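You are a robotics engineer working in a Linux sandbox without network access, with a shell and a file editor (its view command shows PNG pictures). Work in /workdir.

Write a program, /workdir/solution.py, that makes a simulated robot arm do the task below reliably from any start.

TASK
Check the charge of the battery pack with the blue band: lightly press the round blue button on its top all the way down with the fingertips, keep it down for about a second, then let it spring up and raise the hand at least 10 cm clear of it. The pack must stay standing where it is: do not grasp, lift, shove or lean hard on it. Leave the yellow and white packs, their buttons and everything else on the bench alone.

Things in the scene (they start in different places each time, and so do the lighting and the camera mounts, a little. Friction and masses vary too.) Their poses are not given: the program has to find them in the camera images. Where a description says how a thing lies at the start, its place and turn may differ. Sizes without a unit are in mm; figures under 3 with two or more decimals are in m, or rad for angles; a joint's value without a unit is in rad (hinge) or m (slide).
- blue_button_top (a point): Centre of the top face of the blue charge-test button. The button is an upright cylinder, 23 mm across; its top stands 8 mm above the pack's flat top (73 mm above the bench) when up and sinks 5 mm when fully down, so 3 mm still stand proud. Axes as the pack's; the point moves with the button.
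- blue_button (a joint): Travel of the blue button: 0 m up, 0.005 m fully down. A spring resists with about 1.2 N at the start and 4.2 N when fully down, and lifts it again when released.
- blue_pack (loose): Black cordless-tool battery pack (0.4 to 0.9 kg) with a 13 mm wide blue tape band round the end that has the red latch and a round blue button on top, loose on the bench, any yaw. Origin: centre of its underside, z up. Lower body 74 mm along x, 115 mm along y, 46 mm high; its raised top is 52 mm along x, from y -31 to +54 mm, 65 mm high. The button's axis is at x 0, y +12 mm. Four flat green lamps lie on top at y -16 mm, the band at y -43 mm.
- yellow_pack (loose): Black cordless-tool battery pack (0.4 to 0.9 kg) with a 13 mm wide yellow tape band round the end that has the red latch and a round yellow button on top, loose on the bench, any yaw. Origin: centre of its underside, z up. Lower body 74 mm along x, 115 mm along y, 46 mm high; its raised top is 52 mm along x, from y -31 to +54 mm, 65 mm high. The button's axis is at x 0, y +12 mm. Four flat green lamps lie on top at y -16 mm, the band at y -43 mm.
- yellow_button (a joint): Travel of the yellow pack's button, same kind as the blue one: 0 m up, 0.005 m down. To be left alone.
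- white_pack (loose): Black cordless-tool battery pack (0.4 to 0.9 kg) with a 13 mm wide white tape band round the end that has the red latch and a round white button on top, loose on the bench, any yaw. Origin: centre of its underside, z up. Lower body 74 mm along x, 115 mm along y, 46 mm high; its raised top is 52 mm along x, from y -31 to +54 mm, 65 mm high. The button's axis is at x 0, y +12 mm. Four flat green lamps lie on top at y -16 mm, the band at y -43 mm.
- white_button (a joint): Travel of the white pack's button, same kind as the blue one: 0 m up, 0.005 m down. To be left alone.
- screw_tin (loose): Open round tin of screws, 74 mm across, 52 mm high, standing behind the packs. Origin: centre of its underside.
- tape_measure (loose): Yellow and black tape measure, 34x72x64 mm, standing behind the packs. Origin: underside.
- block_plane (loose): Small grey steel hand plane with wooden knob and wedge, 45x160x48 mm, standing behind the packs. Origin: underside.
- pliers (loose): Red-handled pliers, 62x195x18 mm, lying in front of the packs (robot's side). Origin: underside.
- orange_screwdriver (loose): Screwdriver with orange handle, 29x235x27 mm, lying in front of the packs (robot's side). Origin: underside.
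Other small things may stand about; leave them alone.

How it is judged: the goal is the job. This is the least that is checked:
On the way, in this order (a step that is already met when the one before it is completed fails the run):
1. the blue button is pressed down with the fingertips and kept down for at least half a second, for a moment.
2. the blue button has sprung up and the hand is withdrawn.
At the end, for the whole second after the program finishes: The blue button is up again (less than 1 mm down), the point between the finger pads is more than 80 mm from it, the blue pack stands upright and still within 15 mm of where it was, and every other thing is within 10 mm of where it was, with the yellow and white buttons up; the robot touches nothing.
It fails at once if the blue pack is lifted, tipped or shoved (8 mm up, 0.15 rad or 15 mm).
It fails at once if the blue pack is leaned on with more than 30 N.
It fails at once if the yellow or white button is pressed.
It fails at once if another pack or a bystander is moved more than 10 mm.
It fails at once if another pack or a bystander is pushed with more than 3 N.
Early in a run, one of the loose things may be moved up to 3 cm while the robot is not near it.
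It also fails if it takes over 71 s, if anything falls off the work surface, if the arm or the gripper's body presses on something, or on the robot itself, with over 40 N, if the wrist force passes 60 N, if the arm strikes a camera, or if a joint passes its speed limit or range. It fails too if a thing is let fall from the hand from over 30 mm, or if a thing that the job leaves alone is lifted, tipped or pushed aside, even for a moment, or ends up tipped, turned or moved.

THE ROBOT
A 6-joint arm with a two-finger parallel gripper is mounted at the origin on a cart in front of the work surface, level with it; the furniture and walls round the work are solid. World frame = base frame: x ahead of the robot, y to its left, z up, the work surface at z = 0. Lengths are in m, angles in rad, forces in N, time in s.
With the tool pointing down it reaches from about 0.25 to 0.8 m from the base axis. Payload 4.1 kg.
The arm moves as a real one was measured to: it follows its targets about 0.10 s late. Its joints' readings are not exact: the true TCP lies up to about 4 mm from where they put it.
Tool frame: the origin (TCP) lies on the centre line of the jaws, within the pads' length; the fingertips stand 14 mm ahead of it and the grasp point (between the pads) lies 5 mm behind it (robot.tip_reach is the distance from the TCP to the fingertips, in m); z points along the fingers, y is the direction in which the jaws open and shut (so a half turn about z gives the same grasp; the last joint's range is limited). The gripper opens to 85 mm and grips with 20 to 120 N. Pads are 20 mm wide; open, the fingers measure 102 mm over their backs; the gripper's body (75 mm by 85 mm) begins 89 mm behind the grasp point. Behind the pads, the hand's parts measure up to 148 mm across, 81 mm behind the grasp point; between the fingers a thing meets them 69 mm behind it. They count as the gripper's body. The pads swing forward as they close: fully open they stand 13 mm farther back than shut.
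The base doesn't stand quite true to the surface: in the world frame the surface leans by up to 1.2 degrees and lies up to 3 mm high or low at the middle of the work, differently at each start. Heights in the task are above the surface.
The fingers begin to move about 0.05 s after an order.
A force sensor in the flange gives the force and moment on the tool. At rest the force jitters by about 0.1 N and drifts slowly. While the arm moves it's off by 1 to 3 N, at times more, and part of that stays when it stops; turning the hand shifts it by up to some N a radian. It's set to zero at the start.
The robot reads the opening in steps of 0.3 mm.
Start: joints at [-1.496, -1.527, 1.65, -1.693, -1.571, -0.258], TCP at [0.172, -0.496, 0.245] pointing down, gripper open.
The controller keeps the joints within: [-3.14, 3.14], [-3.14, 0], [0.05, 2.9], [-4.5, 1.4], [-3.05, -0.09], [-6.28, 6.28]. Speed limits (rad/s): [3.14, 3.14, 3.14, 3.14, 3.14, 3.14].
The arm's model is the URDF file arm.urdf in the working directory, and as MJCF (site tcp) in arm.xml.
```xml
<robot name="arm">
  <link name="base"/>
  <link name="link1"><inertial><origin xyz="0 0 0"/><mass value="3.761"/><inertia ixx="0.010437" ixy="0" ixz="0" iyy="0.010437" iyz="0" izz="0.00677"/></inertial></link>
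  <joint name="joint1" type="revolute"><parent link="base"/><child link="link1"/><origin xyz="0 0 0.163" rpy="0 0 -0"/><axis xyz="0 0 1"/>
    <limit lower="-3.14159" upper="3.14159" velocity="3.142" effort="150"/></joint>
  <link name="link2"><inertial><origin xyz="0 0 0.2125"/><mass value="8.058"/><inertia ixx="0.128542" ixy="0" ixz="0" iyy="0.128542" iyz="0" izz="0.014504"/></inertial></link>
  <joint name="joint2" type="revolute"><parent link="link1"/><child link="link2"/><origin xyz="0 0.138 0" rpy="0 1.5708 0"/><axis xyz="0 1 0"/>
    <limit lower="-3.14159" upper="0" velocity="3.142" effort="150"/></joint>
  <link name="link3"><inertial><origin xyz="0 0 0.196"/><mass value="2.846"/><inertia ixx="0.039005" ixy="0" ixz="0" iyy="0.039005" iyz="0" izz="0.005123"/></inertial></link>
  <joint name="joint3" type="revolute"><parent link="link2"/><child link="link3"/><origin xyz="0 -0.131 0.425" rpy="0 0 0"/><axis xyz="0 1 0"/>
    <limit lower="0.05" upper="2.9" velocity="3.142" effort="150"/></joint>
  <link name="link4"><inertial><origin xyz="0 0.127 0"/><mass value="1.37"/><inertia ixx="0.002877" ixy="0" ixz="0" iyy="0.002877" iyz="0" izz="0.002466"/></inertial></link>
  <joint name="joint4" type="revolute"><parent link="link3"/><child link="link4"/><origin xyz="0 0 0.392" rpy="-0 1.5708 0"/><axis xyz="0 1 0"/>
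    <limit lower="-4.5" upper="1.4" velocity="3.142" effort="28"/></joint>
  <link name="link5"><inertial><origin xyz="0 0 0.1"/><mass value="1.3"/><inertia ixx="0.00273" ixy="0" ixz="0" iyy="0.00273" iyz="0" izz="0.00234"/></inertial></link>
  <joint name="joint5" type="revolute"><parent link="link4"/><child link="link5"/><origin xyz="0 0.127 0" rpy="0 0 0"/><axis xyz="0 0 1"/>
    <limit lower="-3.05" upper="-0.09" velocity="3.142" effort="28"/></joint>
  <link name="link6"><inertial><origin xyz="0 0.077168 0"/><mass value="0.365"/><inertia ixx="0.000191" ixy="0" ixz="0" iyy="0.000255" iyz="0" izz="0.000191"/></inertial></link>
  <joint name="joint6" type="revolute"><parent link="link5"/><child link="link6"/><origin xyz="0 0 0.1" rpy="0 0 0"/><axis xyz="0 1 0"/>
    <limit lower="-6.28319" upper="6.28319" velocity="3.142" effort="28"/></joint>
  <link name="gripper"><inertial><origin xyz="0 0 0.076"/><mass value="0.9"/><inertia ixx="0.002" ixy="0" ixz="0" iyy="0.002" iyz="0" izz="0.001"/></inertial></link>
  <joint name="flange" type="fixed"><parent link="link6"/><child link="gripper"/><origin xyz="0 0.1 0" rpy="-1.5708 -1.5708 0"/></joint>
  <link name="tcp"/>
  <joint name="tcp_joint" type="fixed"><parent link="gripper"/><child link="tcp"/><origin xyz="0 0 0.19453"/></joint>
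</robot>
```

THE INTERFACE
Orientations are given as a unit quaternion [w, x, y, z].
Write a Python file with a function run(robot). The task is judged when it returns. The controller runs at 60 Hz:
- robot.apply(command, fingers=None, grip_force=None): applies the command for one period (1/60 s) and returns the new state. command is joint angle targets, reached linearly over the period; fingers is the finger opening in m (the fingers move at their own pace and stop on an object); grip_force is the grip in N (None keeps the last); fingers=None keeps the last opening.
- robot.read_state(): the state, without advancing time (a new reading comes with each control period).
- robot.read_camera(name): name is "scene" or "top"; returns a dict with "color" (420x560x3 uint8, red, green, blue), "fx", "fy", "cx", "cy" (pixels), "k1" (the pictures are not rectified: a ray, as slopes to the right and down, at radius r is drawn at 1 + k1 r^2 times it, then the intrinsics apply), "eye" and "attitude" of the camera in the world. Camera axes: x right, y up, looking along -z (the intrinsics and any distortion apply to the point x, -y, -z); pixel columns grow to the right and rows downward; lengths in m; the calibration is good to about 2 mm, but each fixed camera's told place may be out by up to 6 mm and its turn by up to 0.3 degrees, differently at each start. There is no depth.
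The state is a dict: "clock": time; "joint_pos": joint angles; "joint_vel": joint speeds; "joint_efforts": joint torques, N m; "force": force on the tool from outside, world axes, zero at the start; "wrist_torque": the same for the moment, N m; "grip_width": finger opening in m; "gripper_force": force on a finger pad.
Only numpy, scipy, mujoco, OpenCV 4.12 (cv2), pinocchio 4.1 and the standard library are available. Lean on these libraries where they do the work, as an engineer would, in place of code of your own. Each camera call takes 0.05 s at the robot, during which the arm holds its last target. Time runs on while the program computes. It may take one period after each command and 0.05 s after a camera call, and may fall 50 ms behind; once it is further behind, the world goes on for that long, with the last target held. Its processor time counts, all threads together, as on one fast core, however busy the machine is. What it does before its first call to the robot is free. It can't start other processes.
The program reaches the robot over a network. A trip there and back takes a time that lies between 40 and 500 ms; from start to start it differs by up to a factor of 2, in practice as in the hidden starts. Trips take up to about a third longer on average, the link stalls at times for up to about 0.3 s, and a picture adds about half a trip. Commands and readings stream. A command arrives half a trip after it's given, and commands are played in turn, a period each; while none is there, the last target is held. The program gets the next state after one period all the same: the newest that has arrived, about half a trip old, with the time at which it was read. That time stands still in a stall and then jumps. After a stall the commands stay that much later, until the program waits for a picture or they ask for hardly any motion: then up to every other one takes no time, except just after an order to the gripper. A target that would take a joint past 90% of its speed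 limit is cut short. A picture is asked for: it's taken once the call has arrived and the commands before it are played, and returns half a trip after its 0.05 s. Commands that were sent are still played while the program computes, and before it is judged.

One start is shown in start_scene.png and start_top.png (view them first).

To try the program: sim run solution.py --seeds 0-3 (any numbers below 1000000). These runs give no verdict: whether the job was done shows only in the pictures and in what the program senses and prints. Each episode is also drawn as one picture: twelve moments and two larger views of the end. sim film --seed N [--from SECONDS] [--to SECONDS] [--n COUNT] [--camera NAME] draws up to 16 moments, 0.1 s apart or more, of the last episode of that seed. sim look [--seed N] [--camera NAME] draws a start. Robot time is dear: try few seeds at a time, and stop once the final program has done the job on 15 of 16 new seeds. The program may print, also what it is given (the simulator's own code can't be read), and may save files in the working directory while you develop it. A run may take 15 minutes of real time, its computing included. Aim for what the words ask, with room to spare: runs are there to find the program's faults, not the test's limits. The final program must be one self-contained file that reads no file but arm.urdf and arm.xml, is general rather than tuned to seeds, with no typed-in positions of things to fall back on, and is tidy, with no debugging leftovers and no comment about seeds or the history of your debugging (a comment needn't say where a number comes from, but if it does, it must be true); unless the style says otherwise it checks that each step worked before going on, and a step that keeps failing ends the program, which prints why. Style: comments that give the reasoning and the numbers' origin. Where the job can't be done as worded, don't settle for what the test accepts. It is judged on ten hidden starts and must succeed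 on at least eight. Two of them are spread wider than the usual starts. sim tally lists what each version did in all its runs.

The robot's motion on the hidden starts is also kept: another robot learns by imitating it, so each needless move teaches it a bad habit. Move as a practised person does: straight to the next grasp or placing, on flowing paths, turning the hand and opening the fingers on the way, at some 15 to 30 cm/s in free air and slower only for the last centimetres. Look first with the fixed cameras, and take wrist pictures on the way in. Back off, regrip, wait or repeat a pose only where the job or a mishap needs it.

View /workdir/start_scene.png

View /workdir/start_top.png

```bash
cd /workdir; ls -la; cat arm.xml; sim --help; sim run --help; sim look --help; sim film --help
```

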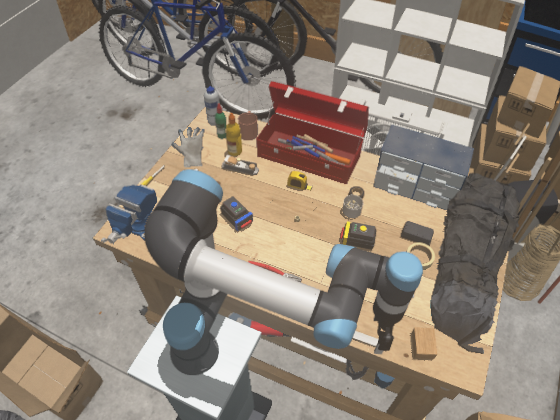

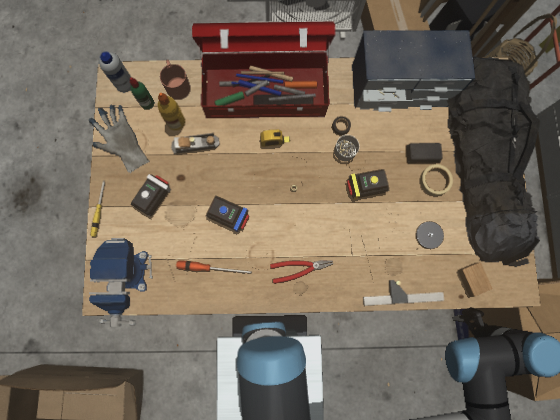

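```text
total 684
drwxr-xr-x  3 agent agent   4096 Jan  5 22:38 .
drwxr-xr-x 23 root  root    4096 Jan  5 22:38 ..
-rw-r--r--  1 agent agent   2854 Jan  1  1970 arm.urdf
-rw-r--r--  1 agent agent   1909 Jan  1  1970 arm.xml
drwxr-xr-x  2 agent agent   4096 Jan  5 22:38 pics
-rw-r--r--  1 agent agent 357860 Jan  1  1970 start_scene.png
-rw-r--r--  1 agent agent 318253 Jan  1  1970 start_top.png
<mujoco model="arm">
  <compiler angle="radian" eulerseq="XYZ"/>
  <worldbody>
    <body name="link1" pos="0 0 0.163" euler="0 0 -0">
      <joint name="joint1" axis="0 0 1" range="-3.14159 3.14159" armature="2.92"/>
      <inertial pos="0 0 0" mass="3.761" fullinertia="0.010437 0.010437 0.00677 0 0 0"/>
      <body name="link2" pos="0 0.138 0" euler="0 1.5708 0">
        <joint name="joint2" axis="0 1 0" range="-3.14159 0" armature="2.92"/>
        <inertial pos="0 0 0.2125" mass="8.058" fullinertia="0.128542 0.128542 0.014504 0 0 0"/>
        <body name="link3" pos="0 -0.131 0.425" euler="0 0 0">
          <joint name="joint3" axis="0 1 0" range="0.05 2.9" armature="2.59"/>
          <inertial pos="0 0 0.196" mass="2.846" fullinertia="0.039005 0.039005 0.005123 0 0 0"/>
          <body name="link4" pos="0 0 0.392" euler="-0 1.5708 0">
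            <joint name="joint4" axis="0 1 0" range="-4.5 1.4" armature="0.303"/>
            <inertial pos="0 0.127 0" mass="1.37" fullinertia="0.002877 0.002877 0.002466 0 0 0"/>
            <body name="link5" pos="0 0.127 0" euler="0 0 0">
              <joint name="joint5" axis="0 0 1" range="-3.05 -0.09" armature="0.298"/>
              <inertial pos="0 0 0.1" mass="1.3" fullinertia="0.00273 0.00273 0.00234 0 0 0"/>
              <body name="link6" pos="0 0 0.1" euler="0 0 0">
                <joint name="joint6" axis="0 1 0" range="-6.28319 6.28319" armature="0.292"/>
                <inertial pos="0 0.077168 0" mass="0.365" fullinertia="0.000191 0.000255 0.000191 0 0 0"/>
                <body name="gripper" pos="0 0.1 0" euler="-1.5708 -1.5708 0">
                  <inertial pos="0 0 0.076" mass="0.9" diaginertia="0.002 0.002 0.001"/>
                  <site name="tcp" pos="0 0 0.19453"/>
                </body>
              </body>
            </body>
          </body>
        </body>
      </body>
    </body>
  </worldbody>
</mujoco>usage: sim [-h] {run,look,film,tally} ...

positional arguments:
  {run,look,film,tally}

options:
  -h, --help            show this help message and exit
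usage: sim run [-h] [--seeds SEEDS] [--film] program

positional arguments:
  program

options:
  -h, --help     show this help message and exit
  --seeds SEEDS
  --film
usage: sim look [-h] [--seed SEED] [--camera CAMERA]

options:
  -h, --help       show this help message and exit
  --seed SEED
  --camera CAMERA
usage: sim film [-h] [--seed SEED] [--from START] [--to STOP] [--n N]
                [--camera CAMERA]

options:
  -h, --help       show this help message and exit
  --seed SEED
  --from START
  --to STOP
  --n N
  --camera CAMERA
```

```bash
cd /workdir; mkdir -p data; cat > grab.py <<'E'
import pickle, time, os, numpy as np
def run(robot):
    s=robot.read_state(); print(s)
    d={}
    for n in ("top","scene"):
        d[n]=robot.read_camera(n); print(n,{k:v for k,v in d[n].items() if k!="color"}, robot.read_state()["clock"])
    d["top2"]=robot.read_camera("top")
    print(robot.tip_reach,[a for a in dir(robot) if not a.startswith("_")])
    name="data/%.5f_%.5f.pkl"%tuple(d["top"]["eye"][:2]); print(name)
    pickle.dump(d,open(name,"wb"))
E
time sim run grab.py --seeds 0-5; ls data pics; sim look --seed 7 --camera top
```

```text
seed 0: ran (3.95 s)
  peaks (forces smoothed over 0.04 s; joint_speed as a share of its limit): {'wrist_N': 0.03, 'joint_speed': 0.0}
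  printed:
    {'clock': 0.0, 'joint_pos': array([-1.496112, -1.527108,  1.649628, -1.693188, -1.5708  , -0.258144]), 'joint_vel': array([-3.13728351e-05, -5.90545985e-04, -5.07341363e-04, -1.37553194e-04,
           -6.92606325e-04,  2.53097912e-04]), 'joint_efforts': array([-1.69748143e-01, -2.44790368e+01, -2.29966784e+01, -2.54700365e+00,
           -9.31441036e-04,  5.83147835e-03]), 'force': array([0., 0., 0.]), 'wrist_torque': array([-7.31416512e-05, -1.02912640e-03,  6.22529262e-04]), 'gripper_force': 0.0, 'grip_width': 0.085466}
    top {'fx': 429.7137500564525, 'fy': 429.7137500564525, 'cx': 272.66064207578165, 'cy': 211.63860882566314, 'k1': -0.04588764265928911, 'eye': array([ 0.28298538, -0.01088559,  1.36403222]), 'attitude': array([-0.70154853, -0.0741285 ,  0.06736146,  0.70554735])} 0.5833
    scene {'fx': 463.51598921264815, 'fy': 463.51598921264815, 'cx': 269.6401293793712, 'cy': 212.6308546287112, 'k1': -0.14693085336507136, 'eye': array([-0.41410394, -0.49784822,  1.3398901 ]), 'attitude': array([ 0.78887137,  0.29160655, -0.16910645, -0.51385853])} 1.4333
    0.014 ['IKError', 'apply', 'read_camera', 'read_state', 'tip_reach']
    data/0.28299_-0.01089.pkl
seed 1: ran (3.54 s)
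  peaks (forces smoothed over 0.04 s; joint_speed as a share of its limit): {'wrist_N': 0.05, 'joint_speed': 0.0}
  printed:
    {'clock': 0.0, 'joint_pos': array([-1.4961  , -1.527096,  1.649604, -1.693212, -1.5708  , -0.258084]), 'joint_vel': array([-3.67097877e-04,  4.30839821e-05, -2.76345299e-04, -4.11550566e-04,
            6.78448104e-04,  5.35876362e-04]), 'joint_efforts': array([ 4.39139226e-01, -2.49472743e+01, -2.29403504e+01, -2.52576188e+00,
            4.35959250e-02,  1.33901579e-02]), 'force': array([0., 0., 0.]), 'wrist_torque': array([0.01192816, 0.00795165, 0.00449466]), 'gripper_force': 0.0, 'grip_width': 0.085466}
    top {'fx': 429.7137500564525, 'fy': 429.7137500564525, 'cx': 272.66064207578165, 'cy': 211.63860882566314, 'k1': -0.04588764265928911, 'eye': array([ 0.30478804, -0.00490516,  1.36051363]), 'attitude': array([-0.6982729 , -0.05419629,  0.05868273,  0.7113607 ])} 0.4833
    scene {'fx': 463.51598921264815, 'fy': 463.51598921264815, 'cx': 269.6401293793712, 'cy': 212.6308546287112, 'k1': -0.14693085336507136, 'eye': array([-0.3759932 , -0.46303974,  1.36047397]), 'attitude': array([ 0.79773462,  0.28430677, -0.1728516 , -0.50290303])} 1.2583
    0.014 ['IKError', 'apply', 'read_camera', 'read_state', 'tip_reach']
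    data/0.30479_-0.00491.pkl
seed 2: ran (3.78 s)
  peaks (forces smoothed over 0.04 s; joint_speed as a share of its limit): {'wrist_N': 0.03, 'joint_speed': 0.0}
  printed:
    {'clock': 0.0, 'joint_pos': array([-1.496064, -1.527084,  1.649616, -1.6932  , -1.570812, -0.258072]), 'joint_vel': array([-2.08201926e-04, -2.98283964e-04,  2.50425648e-05,  6.78219143e-04,
           -6.43469868e-04, -5.35902343e-04]), 'joint_efforts': array([-3.11092770e-01, -2.44096127e+01, -2.30075745e+01, -2.55156425e+00,
           -6.44691852e-03, -1.04242990e-02]), 'force': array([0., 0., 0.]), 'wrist_torque': array([-0.00018311,  0.0017329 ,  0.00130677]), 'gripper_force': 0.0, 'grip_width': 0.085466}
    top {'fx': 429.7137500564525, 'fy': 429.7137500564525, 'cx': 272.66064207578165, 'cy': 211.63860882566314, 'k1': -0.04588764265928911, 'eye': array([ 0.26368846, -0.03313229,  1.38386749]), 'attitude': array([-0.69253973, -0.077138  ,  0.06339594,  0.71443643])} 0.5583
    scene {'fx': 463.51598921264815, 'fy': 463.51598921264815, 'cx': 269.6401293793712, 'cy': 212.6308546287112, 'k1': -0.14693085336507136, 'eye': array([-0.4239749 , -0.50187583,  1.34017304]), 'attitude': array([ 0.79583023,  0.29158308, -0.17653001, -0.50047048])} 1.3833
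    0.014 ['IKError', 'apply', 'read_camera', 'read_state', 'tip_reach']
    data/0.26369_-0.03313.pkl
seed 3: ran (3.23 s)
  peaks (forces smoothed over 0.04 s; joint_speed as a share of its limit): {'wrist_N': 0.04, 'joint_speed': 0.0}
  printed:
    {'clock': 0.0, 'joint_pos': array([-1.496088, -1.527096,  1.649592, -1.6932  , -1.570764, -0.258096]), 'joint_vel': array([-0.00048663,  0.00027619,  0.00078268,  0.00033447,  0.0006894 ,
           -0.00051256]), 'joint_efforts': array([-5.65305988e-01, -2.48056509e+01, -2.29686659e+01, -2.51928129e+00,
           -2.61854647e-02, -2.06448684e-03]), 'force': array([0., 0., 0.]), 'wrist_torque': array([-0.00939038,  0.00147079,  0.00715852]), 'gripper_force': 0.0, 'grip_width': 0.085466}
    top {'fx': 429.7137500564525, 'fy': 429.7137500564525, 'cx': 272.66064207578165, 'cy': 211.63860882566314, 'k1': -0.04588764265928911, 'eye': array([ 0.25647913, -0.02227071,  1.37281785]), 'attitude': array([-0.69877154, -0.07514764,  0.06825366,  0.70810494])} 0.4333
    scene {'fx': 463.51598921264815, 'fy': 463.51598921264815, 'cx': 269.6401293793712, 'cy': 212.6308546287112, 'k1': -0.14693085336507136, 'eye': array([-0.43634682, -0.47926366,  1.3309957 ]), 'attitude': array([ 0.80508365,  0.29182311, -0.18819964, -0.48089551])} 1.1333
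    0.014 ['IKError', 'apply', 'read_camera', 'read_state', 'tip_reach']
    data/0.25648_-0.02227.pkl
seed 4: ran (3.86 s)
  peaks (forces smoothed over 0.04 s; joint_speed as a share of its limit): {'wrist_N': 0.02, 'joint_speed': 0.0}
  printed:
    {'clock': 0.0, 'joint_pos': array([-1.496088, -1.527084,  1.649616, -1.693188, -1.570788, -0.258096]), 'joint_vel': array([-4.84965268e-04,  7.99516522e-05, -5.21145542e-04,  3.45876784e-04,
           -8.39271925e-05,  3.67053103e-04]), 'joint_efforts': array([ 3.62558023e-01, -2.50859524e+01, -2.29411684e+01, -2.51817530e+00,
            8.25749991e-03, -7.92311491e-03]), 'force': array([0., 0., 0.]), 'wrist_torque': array([ 0.00166578, -0.00311556,  0.01457931]), 'gripper_force': 0.0, 'grip_width': 0.085466}
    top {'fx': 429.7137500564525, 'fy': 429.7137500564525, 'cx': 272.66064207578165, 'cy': 211.63860882566314, 'k1': -0.04588764265928911, 'eye': array([ 0.30040817, -0.00340252,  1.35905783]), 'attitude': array([-0.67723911, -0.06544123,  0.06947593,  0.72954625])} 0.6417
    scene {'fx': 463.51598921264815, 'fy': 463.51598921264815, 'cx': 269.6401293793712, 'cy': 212.6308546287112, 'k1': -0.14693085336507136, 'eye': array([-0.38703711, -0.45587157,  1.38196374]), 'attitude': array([ 0.79994474,  0.27431816, -0.17372493, -0.50463611])} 1.4917
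    0.014 ['IKError', 'apply', 'read_camera', 'read_state', 'tip_reach']
    data/0.30041_-0.00340.pkl
seed 5: ran (3.24 s)
  peaks (forces smoothed over 0.04 s; joint_speed as a share of its limit): {'wrist_N': 0.02, 'joint_speed': 0.0}
  printed:
    {'clock': 0.0, 'joint_pos': array([-1.496088, -1.527108,  1.649604, -1.693224, -1.570788, -0.258132]), 'joint_vel': array([ 1.75973630e-04,  7.28368797e-04, -1.80732272e-04, -9.86039601e-04,
            6.69799591e-05,  2.06347548e-05]), 'joint_efforts': array([-2.79750569e-01, -2.43001121e+01, -2.30401435e+01, -2.54516365e+00,
           -1.72499709e-02,  6.78137508e-03]), 'force': array([0., 0., 0.]), 'wrist_torque': array([-0.01403099, -0.00493485, -0.00119704]), 'gripper_force': 0.0, 'grip_width': 0.085466}
    top {'fx': 429.7137500564525, 'fy': 429.7137500564525, 'cx': 272.66064207578165, 'cy': 211.63860882566314, 'k1': -0.04588764265928911, 'eye': array([ 0.25941474, -0.03176682,  1.38241374]), 'attitude': array([-0.68927937, -0.07899822,  0.06727503,  0.71702671])} 0.5167
    scene {'fx': 463.51598921264815, 'fy': 463.51598921264815, 'cx': 269.6401293793712, 'cy': 212.6308546287112, 'k1': -0.14693085336507136, 'eye': array([-0.40717491, -0.47826203,  1.33514471]), 'attitude': array([ 0.78732166,  0.29886545, -0.17795758, -0.50905318])} 1.15
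    0.014 ['IKError', 'apply', 'read_camera', 'read_state', 'tip_reach']
    data/0.25941_-0.03177.pkl
6 run
data:
0.25648_-0.02227.pkl
0.25941_-0.03177.pkl
0.26369_-0.03313.pkl
0.28299_-0.01089.pkl
0.30041_-0.00340.pkl
0.30479_-0.00491.pkl

pics:
picture: /workdir/pics/look_1.png

real	0m13.735s
user	0m0.020s
sys	0m0.008s
```

```bash
cd /workdir; cat > view.py <<'E'
import pickle,glob,cv2,numpy as np
from scipy.spatial.transform import Rotation as R
def proj(c,P):
    w,x,y,z=c["attitude"]; M=R.from_quat([x,y,z,w]).as_matrix()
    p=(P-c["eye"])@M; a=p[...,0]/-p[...,2]; b=p[...,1]/p[...,2]
    k=1+c["k1"]*(a*a+b*b)
    return np.stack([c["fx"]*a*k+c["cx"],c["fy"]*b*k+c["cy"]],-1)
if __name__=="__main__":
  rows=[]
  for f in sorted(glob.glob("data/*.pkl")):
    d=pickle.load(open(f,"rb"))
    X,Y=np.meshgrid(np.arange(.72,.38,-.001),np.arange(.48,-.48,-.001),indexing="ij")
    P=np.stack([X,Y,X*0+.073],-1)
    rows.append(np.hstack([cv2.remap(d[n]["color"],proj(d[n],P).astype(np.float32),None,cv2.INTER_CUBIC) for n in("top","scene")]))
  cv2.imwrite("a.png",np.vstack(rows[:3])[...,::-1]);cv2.imwrite("b.png",np.vstack(rows[3:6])[...,::-1])
E
python3 view.py
```

View /workdir/a.png

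View /workdir/b.png

View /workdir/pics/look_1.png

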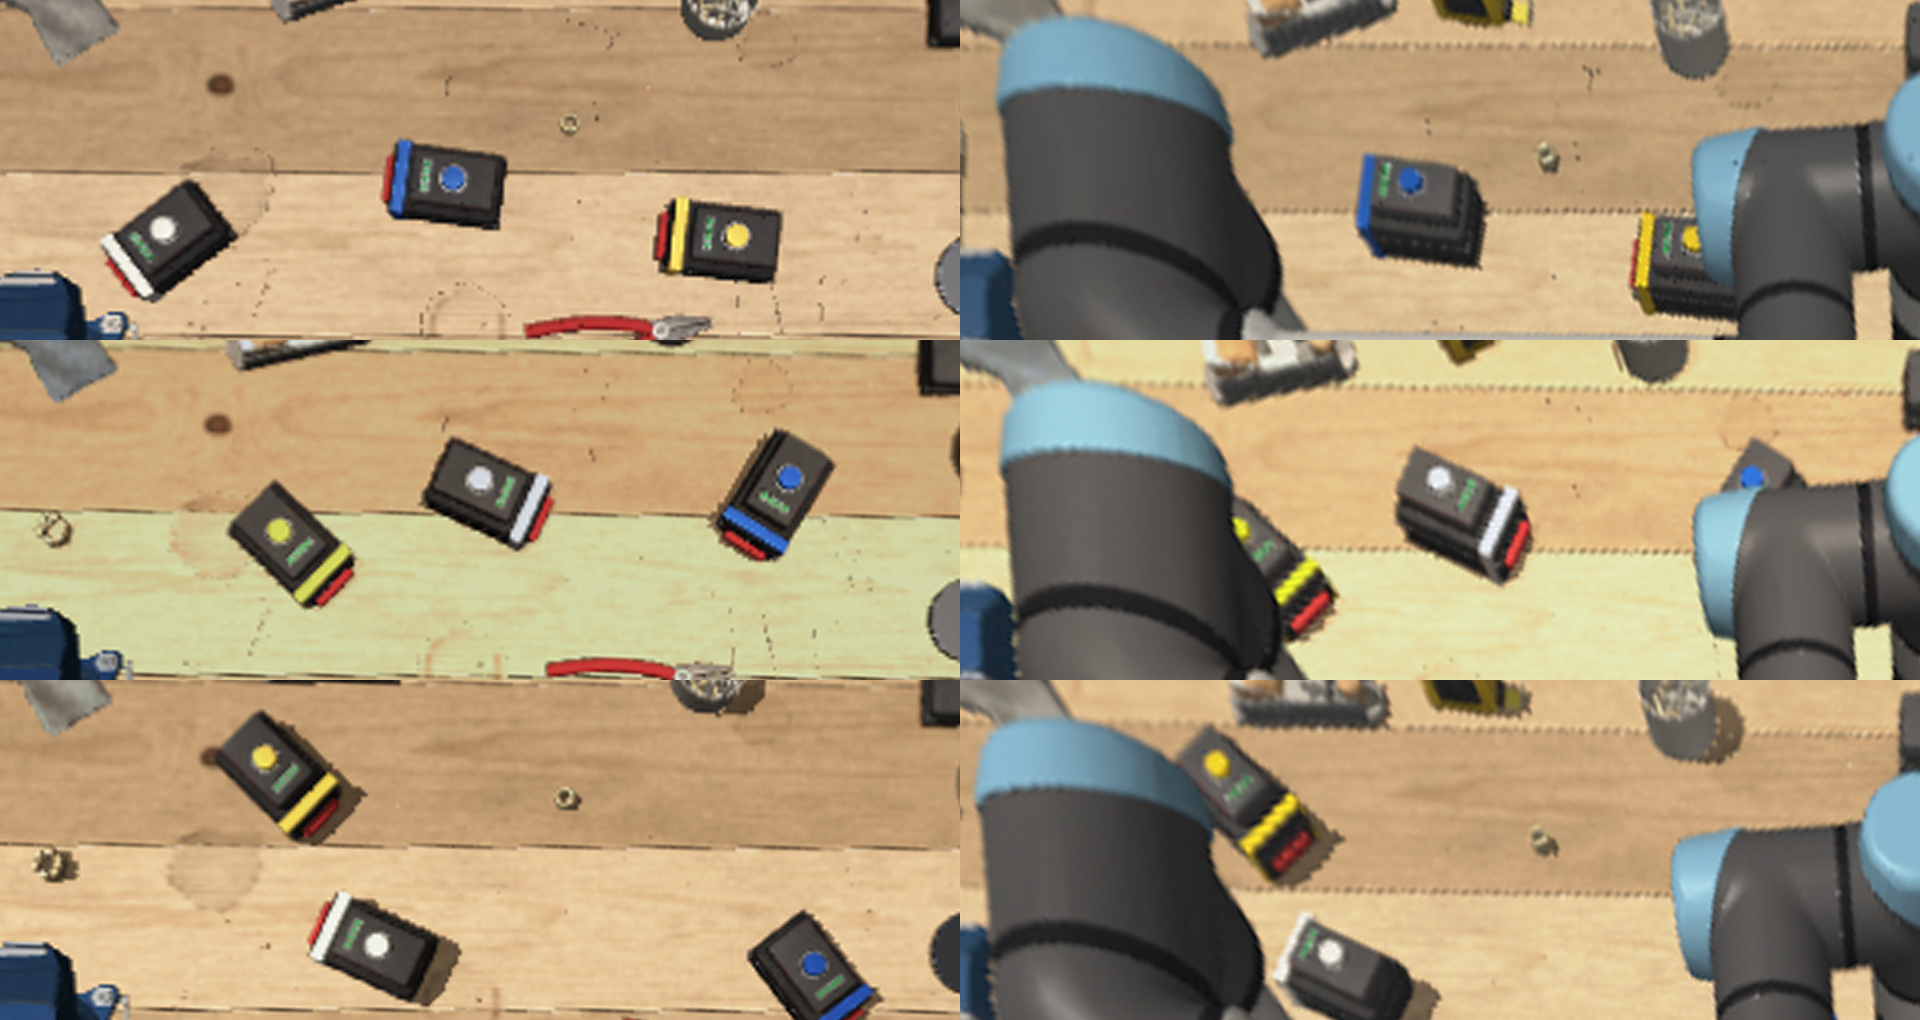

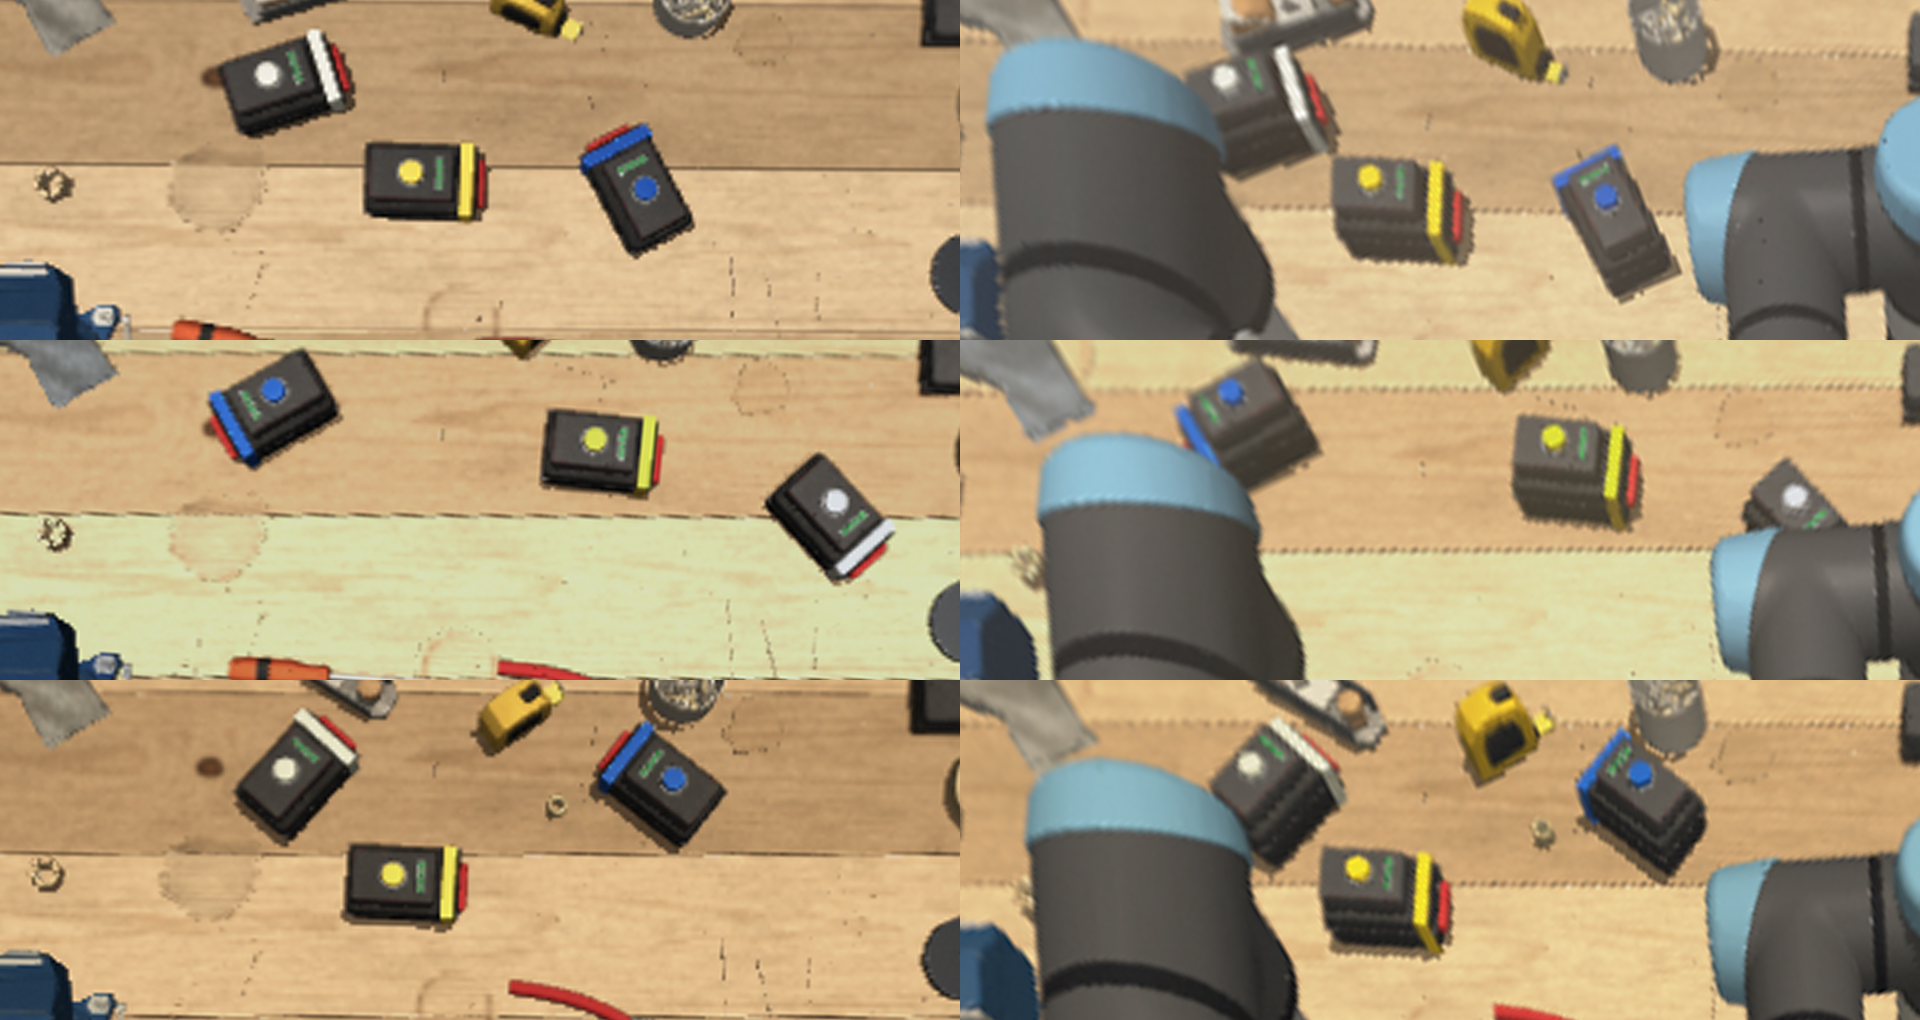

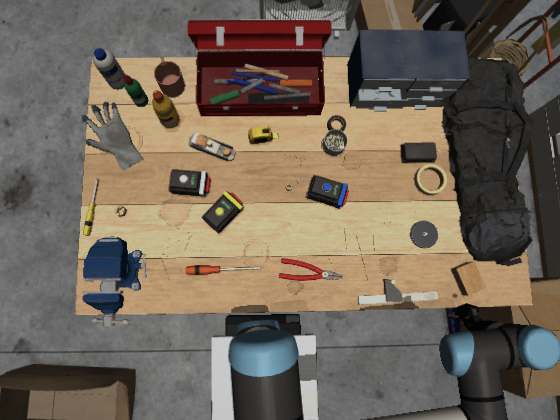

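```bash
cd /workdir; cat > occ.py <<'E'
import pickle,glob,cv2,numpy as np,mujoco
for f in sorted(glob.glob("data/*.pkl")):
    d=pickle.load(open(f,"rb"))
    df=np.abs(d["top"]["color"].astype(int)-d["top2"]["color"]).max(2)
    print(f,(df>40).sum(),df.mean())
m=mujoco.MjModel.from_xml_path("arm.xml");D=mujoco.MjData(m)
from scipy.spatial.transform import Rotation as R
q0=np.array([-1.496, -1.527, 1.65, -1.693, -1.571, -0.258])
def fk(q):
    D.qpos[:]=q;mujoco.mj_kinematics(m,D);mujoco.mj_comPos(m,D);return D.site_xpos[0].copy(),D.site_xmat[0].reshape(3,3).copy()
p0,R0=fk(q0);print(p0,R0);print(D.xpos)
def ik(p,q):
    q=q.copy()
    for i in range(60):
        a,b=fk(q);J=np.zeros((6,6));mujoco.mj_jacSite(m,D,J[:3],J[3:],0)
        dq=np.linalg.solve(J,np.r_[p-a,R.from_matrix(R0@b.T).as_rotvec()]);q+=dq*min(1,.2/(abs(dq).max()+1e-9))
    return q
def clear(q,b,eye):
    t,_=fk(q);X=D.xpos;up=X[2]+D.xmat[2].reshape(3,3)[:,2]*.425
    caps=[(X[2],up,.07),(up,X[3],.07),(X[3],X[4],.06),(X[4],X[5],.06),(X[5],X[6],.06),(X[6],X[7],.05),(X[7],t+[0,0,.09],.05),(t+[0,0,.09],t,.02)]
    u=(eye-b)/np.linalg.norm(eye-b)
    return min(np.linalg.norm(np.cross(np.linspace(a,c,30)-b,u),axis=1).min()-r for a,c,r in caps)
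for off in ([0,0,.08],[0,-.04,.08],[0,-.08,.08],[0,-.12,.1]):
  print(off)
  for x in (.42,.55,.68):
    print(x,[tuple(int(1000*clear(ik(np.array([x,y,.073])+off,q0),np.array([x,y,.073]),d[n]["eye"])) for n in("top","scene")) for y in(-.36,-.2,0,.1,.2,.36)])
E
python3 occ.py; sim film --seed 0 --camera top --n 4
```

```text
data/0.25648_-0.02227.pkl 2 1.0073894557823129
data/0.25941_-0.03177.pkl 0 1.0257227891156462
data/0.26369_-0.03313.pkl 1 1.0041028911564627
data/0.28299_-0.01089.pkl 1 1.0031377551020408
data/0.30041_-0.00340.pkl 2 1.0124192176870748
data/0.30479_-0.00491.pkl 1 1.0139838435374149
[ 0.17148192 -0.49598325  0.24488619] [[ 3.26690642e-01 -9.45131289e-01 -2.66631169e-04]
 [-9.45130963e-01 -3.26690750e-01  7.85006270e-04]
 [-8.29039924e-04 -4.45282840e-06 -9.99999656e-01]]
[[ 0.          0.          0.        ]
 [ 0.          0.          0.163     ]
 [ 0.13761416  0.01031227  0.163     ]
 [ 0.00837102 -0.01803393  0.5875924 ]
 [ 0.03744253 -0.40598448  0.53949645]
 [ 0.16408744 -0.3964942   0.53949645]
 [ 0.1715601  -0.49621458  0.53941609]
 [ 0.17153379 -0.49613595  0.43941612]]
[0, 0, 0.08]
0.42 [(-27, 9), (-40, 14), (-48, 16), (-29, 8), (-19, -6), (-37, -44)]
0.55 [(-28, 20), (-51, 24), (-41, 22), (-29, 14), (-38, 0), (-54, -35)]
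0.68 [(-11, 20), (-37, 24), (-53, 18), (-52, 9), (-46, -5), (-25, -42)]
[0, -0.04, 0.08]
0.42 [(1, -1), (-16, 0), (-38, -1), (-56, -9), (-42, -22), (-33, -54)]
0.55 [(7, 5), (-21, 8), (-45, 3), (-59, -3), (-44, -15), (-48, -47)]
0.68 [(20, 0), (-9, 4), (-42, 0), (-50, -9), (-50, -22), (-38, -54)]
[0, -0.08, 0.08]
0.42 [(36, -10), (8, -11), (-7, -17), (-21, -25), (-40, -38), (-46, -51)]
0.55 [(43, -8), (12, -6), (-14, -12), (-26, -19), (-41, -31), (-52, -56)]
0.68 [(54, -21), (24, -13), (-10, -18), (-25, -26), (-39, -39), (-48, -48)]
[0, -0.12, 0.1]
0.42 [(77, -10), (43, -12), (18, -22), (8, -32), (-8, -46), (-43, -41)]
0.55 [(85, -14), (51, -12), (16, -19), (3, -28), (-11, -41), (-38, -49)]
0.68 [(96, -38), (63, -25), (25, -29), (7, -38), (-8, -50), (-31, -39)]
picture: /workdir/pics/part_0_0.png
```

```bash
cd /workdir; cat > watch.py <<'E'
import pickle, numpy as np, cv2
def run(robot):
    q=robot.read_state()["joint_pos"]
    d={n:robot.read_camera(n) for n in("top","scene")}
    last=d["top"]
    while robot.read_state()["clock"]<11:
        c=robot.read_camera("top")
        df=np.abs(c["color"].astype(int)-last["color"]).max(2)>40
        if df.sum()>15: print("change",robot.read_state()["clock"],df.sum(),np.argwhere(df).mean(0))
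        last=c
        for i in range(3): robot.apply(q)
    d["top2"]=last
    pickle.dump(d,open("data/%.5f_%.5f.pkl"%tuple(d["top"]["eye"][:2]),"wb"))
E
sim run watch.py --seeds 6-13
```

```text
seed 6: ran (13.68 s)
  peaks (forces smoothed over 0.04 s; joint_speed as a share of its limit): {'wrist_N': 0.03, 'joint_speed': 0.0}
seed 7: ran (13.82 s)
  peaks (forces smoothed over 0.04 s; joint_speed as a share of its limit): {'wrist_N': 0.03, 'joint_speed': 0.0}
seed 8: ran (12.85 s)
  peaks (forces smoothed over 0.04 s; joint_speed as a share of its limit): {'wrist_N': 0.05, 'joint_speed': 0.0}
seed 9: ran (13.55 s)
  peaks (forces smoothed over 0.04 s; joint_speed as a share of its limit): {'wrist_N': 0.03, 'joint_speed': 0.0}
seed 10: ran (13.45 s)
  peaks (forces smoothed over 0.04 s; joint_speed as a share of its limit): {'wrist_N': 0.02, 'joint_speed': 0.0}
seed 11: ran (13.19 s)
  peaks (forces smoothed over 0.04 s; joint_speed as a share of its limit): {'wrist_N': 0.03, 'joint_speed': 0.0}
seed 12: ran (12.9 s)
  peaks (forces smoothed over 0.04 s; joint_speed as a share of its limit): {'wrist_N': 0.05, 'joint_speed': 0.0}
seed 13: ran (12.93 s)
  peaks (forces smoothed over 0.04 s; joint_speed as a share of its limit): {'wrist_N': 0.03, 'joint_speed': 0.0}
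seed 6 drawn, picture: /workdir/pics/film_14_6.png
seed 7 drawn, picture: /workdir/pics/film_14_7.png
seed 8 drawn, picture: /workdir/pics/film_14_8.png
seed 9 drawn, picture: /workdir/pics/film_14_9.png
seed 10 drawn, picture: /workdir/pics/film_14_10.png
seed 11 drawn, picture: /workdir/pics/film_14_11.png
seed 12 drawn, picture: /workdir/pics/film_14_12.png
seed 13 drawn, picture: /workdir/pics/film_14_13.png
8 run
```

```bash
cd /workdir; cat > base.py <<'E'
import cv2
import mujoco
import numpy as np
from scipy.spatial.transform import Rotation

DT = 1 / 60
UP = np.array([0.0, 0.0, 1.0])
BUTTON_RADIUS=0.0115; BUTTON_TOP=0.073; BUTTON_MID=0.069

class Picture:
    def __init__(self, shot):
        self.rgb = shot["color"].astype(np.float32)
        self.eye = np.asarray(shot["eye"], float)
        self.axes = Rotation.from_quat(np.roll(shot["attitude"], -1)).as_matrix() * [1, -1, -1]
        self.matrix = np.array([[shot["fx"], 0, shot["cx"]], [0, shot["fy"], shot["cy"]], [0, 0, 1]])
        self.distortion = np.array([shot["k1"], 0, 0, 0])
    def on_plane(self, pixels, height):
        slopes = cv2.undistortPoints(np.asarray(pixels, float).reshape(-1, 1, 2), self.matrix, self.distortion)[:, 0]
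        rays = np.c_[slopes, np.ones(len(slopes))] @ self.axes.T
        return self.eye + rays * (height - self.eye[2]) / rays[:, 2:]
    def ring(self, centre, radius, height):
        a = np.linspace(0, 2 * np.pi, 48, endpoint=False)
        points = np.c_[centre[0] + radius * np.cos(a), centre[1] + radius * np.sin(a), np.full(len(a), height)]
        pixels, _ = cv2.projectPoints((points - self.eye) @ self.axes, np.zeros(3), np.zeros(3), self.matrix, self.distortion)
        return cv2.remap(self.rgb, pixels.astype(np.float32), None, cv2.INTER_LINEAR)[:, 0]

def is_blue(rgb):
    r, g, b = np.moveaxis(rgb, -1, 0)
    return (b - r > 35) & (b > 1.7 * r) & (b > 1.3 * g)

def cands(pic):
    n, labels, stats, _ = cv2.connectedComponentsWithStats(is_blue(pic.rgb).astype(np.uint8))
    out=[]
    for i in range(1, n):
        x, y, w, h, area = stats[i]
        if not 12 <= area <= 200: continue
        x0,y0=max(x-1,0),max(y-1,0)
        win=np.s_[y0:y+h+1,x0:x+w+1]
        rows, cols = np.nonzero(cv2.dilate((labels[win]==i).astype(np.uint8), np.ones((3,3),np.uint8)))
        c=pic.rgb[win][rows,cols]; bl=c[:,2]-c[:,0]
        cover=np.clip(bl/np.percentile(bl,90)/0.7-0.15,0,1)
        px=np.c_[cols+x0,rows+y0]
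        P=pic.on_plane(px,BUTTON_MID)
        ctr=np.average(P,0,cover)
        rad=2*np.sqrt(np.linalg.eigvalsh(np.cov(P[:,:2].T,aweights=cover,bias=True)))
        top=pic.ring(ctr,.021,.065); lam=pic.ring(ctr,.028,.065); band=pic.ring(ctr,.055,.047)
        gr=(lam[:,1]-np.maximum(lam[:,0],lam[:,2])>10)
        out.append((ctr,rad,np.median(top.max(1))/np.percentile(c[:,2],90),np.median(np.ptp(top,axis=1)),gr.sum(),is_blue(band).sum(),(gr&is_blue(band)).sum()))
    return out

class Arm:
    def __init__(self):
        self.model = mujoco.MjModel.from_xml_path("arm.xml"); self.data = mujoco.MjData(self.model)
    def pose(self, q):
        self.data.qpos[:] = q
        mujoco.mj_kinematics(self.model, self.data)
        return self.data.site_xpos[0].copy(), self.data.site_xmat[0].reshape(3, 3).copy()
    def solve(self, point, axes, q):
        q=q.copy(); jac = np.zeros((6, 6))
        for _ in range(50):
            p, r = self.pose(q)
            err = np.r_[point - p, 0.5*np.cross(r.T,axes.T).sum(0)]
            if np.abs(err).max() < 1e-6: return q
            mujoco.mj_comPos(self.model, self.data)
            mujoco.mj_jacSite(self.model, self.data, jac[:3], jac[3:], 0)
            step = np.linalg.solve(jac, err)
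            q += step * min(1, 0.3 / np.abs(step).max())
        raise RuntimeError
E
cat > t.py <<'E'
from base import *
import glob,pickle,time
np.set_printoptions(precision=1,suppress=True)
for f in sorted(glob.glob("data/*.pkl")):
    d=pickle.load(open(f,"rb"));print(f)
    for n in("top","top2","scene"):
        for c in cands(Picture(d[n])):
            if np.hypot(*c[0][:2])<.95 and c[1][1]<.022: print("  ",n,c[0][:2]*1e3,c[1]*1e3,"%.2f %.0f"%c[2:4],*c[4:])
E
python3 t.py
mkdir -p logs; cat base.py > probe.py; cat >> probe.py <<'E'
import pickle
def run(robot):
    arm=Arm(); s=robot.read_state(); q=s["joint_pos"].copy(); p0,R0=arm.pose(q); log=[]; shots=[]
    def shot(n):
        c=robot.read_camera(n); shots.append((n,c,q.copy())); return Picture(c)
    def step(p):
        nonlocal q,s
        q=arm.solve(p,R0,q); s=robot.apply(q,fingers=0.0,grip_force=20)
        log.append(np.r_[s["clock"],p,arm.pose(s["joint_pos"])[0],s["force"],s["wrist_torque"],s["grip_width"]])
    def bez(a,c,b,T):
        for t in np.linspace(0,1,int(T*60))[1:]:
            u=t**3*(10-15*t+6*t*t); step((1-u)**2*a+2*u*(1-u)*c+u*u*b)
    b=max(cands(shot("top")),key=lambda c:c[6])[0]; shot("scene"); b[2]=.087
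    bez(p0,b+.12*UP,b+.06*UP,4)
    shot("scene");shot("top")
    p=b+.012*UP; bez(b+.06*UP,b+.036*UP,p,.8)
    for i in range(20): step(p)
    f0=s["force"][2]
    while s["force"][2]-f0<7 and p[2]>.066:
        p=p-UP*DT*(.0025); step(p)
    for i in range(60): step(p)
    shot("scene")
    bez(p,p+.06*UP,p+.12*UP,1.2)
    pickle.dump((np.array(log),shots),open("logs/p%.4f.pkl"%b[1],"wb")); print(b)
E
sim run probe.py --seeds 0-2
```

```text
data/0.24529_-0.00247.pkl
   top [ 515.7 -183. ] [11.3 11.5] 0.33 5 9 9 9
   top2 [ 515.7 -183. ] [11.3 11.6] 0.33 5 9 9 9
   scene [319.5 407.5] [10.2 16.5] 0.67 31 0 6 0
   scene [ 521.1 -188.2] [11.2 12.7] 0.46 4 9 8 8
data/0.24929_-0.00061.pkl
   top [470.5 286. ] [11.4 11.9] 0.34 6 9 8 8
   top [228.1 452. ] [ 7.4 19.3] 0.51 28 0 4 0
   top [ 173.7 -578.2] [10.3 20.1] 0.93 22 0 0 0
   top2 [470.5 286. ] [11.4 11.9] 0.34 6 9 8 8
   top2 [228.1 452. ] [ 7.4 19.4] 0.50 27 0 4 0
   top2 [ 173.7 -578.2] [10.3 20.1] 0.94 22 0 0 0
   scene [284.9 350.9] [10.9 17.8] 0.66 32 0 10 0
   scene [263.8 372.5] [ 9.2 19.1] 0.89 43 0 9 0
data/0.25648_-0.02227.pkl
   top [543.3  27.4] [11.  11.7] 0.36 5 7 9 7
   top2 [543.3  27.5] [11.  11.7] 0.36 5 7 9 7
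   scene [543.8  32. ] [11.3 12.7] 0.52 5 9 8 8
data/0.25941_-0.03177.pkl
   top [ 583.8 -310.7] [11.  11.6] 0.39 12 8 8 8
   top2 [ 583.8 -310.7] [11.  11.6] 0.39 12 8 8 8
   scene [ 585.2 -310.8] [11.5 12.8] 0.49 13 0 0 0
data/0.26369_-0.03313.pkl
   top [ 436.8 -335.1] [11.1 11.6] 0.43 8 8 9 8
   top2 [ 436.8 -335.1] [11.1 11.6] 0.43 8 8 9 8
data/0.26735_0.00074.pkl
   top [508.7 324.3] [10.9 11.2] 0.44 16 9 7 7
   top2 [508.7 324.3] [10.9 11.2] 0.45 16 9 7 7
   scene [270.  468.2] [11.  20.4] 0.82 34 0 0 0
   scene [304.9 392.7] [11.5 18.7] 0.88 47 0 2 0
   scene [286.3 377.8] [ 8.9 19.3] 0.95 46 0 0 0
data/0.27093_-0.01944.pkl
   top [ 598.9 -201.7] [11.  11.5] 0.34 5 8 8 8
   top [235.1 454.6] [ 7.7 21.3] 0.63 26 0 4 0
   top2 [ 598.9 -201.7] [11.  11.6] 0.34 5 8 8 8
   top2 [235.1 454.7] [ 7.7 21.3] 0.63 26 0 4 0
   scene [ 591.3 -201.5] [11.3 12.9] 0.51 14 8 0 0
data/0.27508_-0.00292.pkl
   top [ 551.8 -290.2] [11.  11.6] 0.38 8 8 9 8
   top [246.6 457.4] [ 8.3 21.5] 0.58 27 0 5 0
   top2 [ 551.8 -290.3] [11.  11.6] 0.38 8 8 9 8
   top2 [246.6 457.4] [ 8.2 21.5] 0.58 27 0 5 0
   scene [ 548.6 -284.2] [10.5 12.9] 0.67 36 4 2 2
   scene [ 563.2 -335.2] [ 8.2 12.3] 0.94 72 3 2 2
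data/0.28299_-0.01089.pkl
   top [ 532.7 -165.7] [11.3 11.5] 0.39 6 8 8 8
   top [ 166.7 -552. ] [ 5.3 19.3] 1.28 20 0 0 0
   top2 [ 532.7 -165.7] [11.2 11.5] 0.39 6 8 8 8
   top2 [ 166.4 -551.9] [ 5.2 19.2] 1.29 20 0 0 0
   scene [ 527.5 -164.1] [11.4 12.2] 0.55 13 9 2 2
data/0.28646_-0.03155.pkl
   top [562.6 344. ] [11.3 11.8] 0.41 9 8 7 7
   top2 [562.6 344. ] [11.3 11.8] 0.41 9 8 7 7
data/0.29040_-0.02226.pkl
   top [ 540.7 -237.1] [11.1 11.2] 0.42 16 7 7 7
   top [317.6 388.6] [ 9.1 21.5] 0.90 35 0 0 0
   top [313.5 414.9] [ 8.6 13.7] 1.07 30 0 3 0
   top2 [ 540.7 -237.1] [11.1 11.2] 0.42 16 8 7 7
   top2 [313.5 415.2] [ 9.  13.3] 1.06 29 0 3 0
   scene [ 548. -235.] [11.  12.5] 0.58 20 6 6 5
data/0.29851_-0.02949.pkl
   top [ 659.7 -232. ] [11.  11.6] 0.42 12 8 8 8
   top [389.2 380.5] [ 9.2 11.8] 0.75 31 0 2 0
   top [370.5 378.8] [10.5 12.8] 0.96 33 0 2 0
   top [240.7 459.5] [ 7.9 20.4] 0.70 25 0 3 0
   top2 [ 659.7 -232. ] [11.  11.6] 0.42 12 8 8 8
   top2 [401.8 397. ] [8.1 9.6] 0.67 17 0 9 0
   top2 [389.2 380.5] [ 9.2 11.8] 0.74 31 0 1 0
   top2 [370.6 378.9] [10.7 12.7] 0.95 33 0 2 0
   top2 [240.7 459.5] [ 8.  20.4] 0.70 25 0 3 0
   scene [ 691.3 -261.6] [ 6.7 12.6] 0.91 57 3 0 0
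   scene [ 656.3 -233.7] [11.3 13. ] 0.44 4 8 4 2
data/0.30041_-0.00340.pkl
   top [671.8 207.7] [11.2 11.8] 0.39 8 9 9 9
   top2 [671.8 207.7] [11.2 11.8] 0.39 8 9 9 9
   scene [672.3 211.9] [11.3 12.8] 0.53 14 8 8 8
data/0.30479_-0.00491.pkl
   top [ 622.5 -194.3] [11.  11.4] 0.38 11 7 9 7
   top2 [ 622.5 -194.4] [11.1 11.4] 0.38 11 7 9 7
   scene [ 630.2 -199.2] [11.2 12.8] 0.49 12 10 8 8
seed 0: ran (20.11 s)
  peaks (forces smoothed over 0.04 s; joint_speed as a share of its limit): {'wrist_N': 25.44, 'joint_speed': 0.2}
  printed:
    [ 0.53268986 -0.16570535  0.087     ]
seed 1: ran (20.07 s)
  peaks (forces smoothed over 0.04 s; joint_speed as a share of its limit): {'wrist_N': 17.97, 'joint_speed': 0.21}
  printed:
    [ 0.62253106 -0.19434985  0.087     ]
seed 2: ran (22.47 s)
  peaks (forces smoothed over 0.04 s; joint_speed as a share of its limit): {'wrist_N': 29.49, 'joint_speed': 0.15}
  printed:
    [ 0.43680672 -0.33509277  0.087     ]
seed 0 drawn, picture: /workdir/pics/film_17_0.png
seed 1 drawn, picture: /workdir/pics/film_17_1.png
seed 2 drawn, picture: /workdir/pics/film_17_2.png
3 run
```

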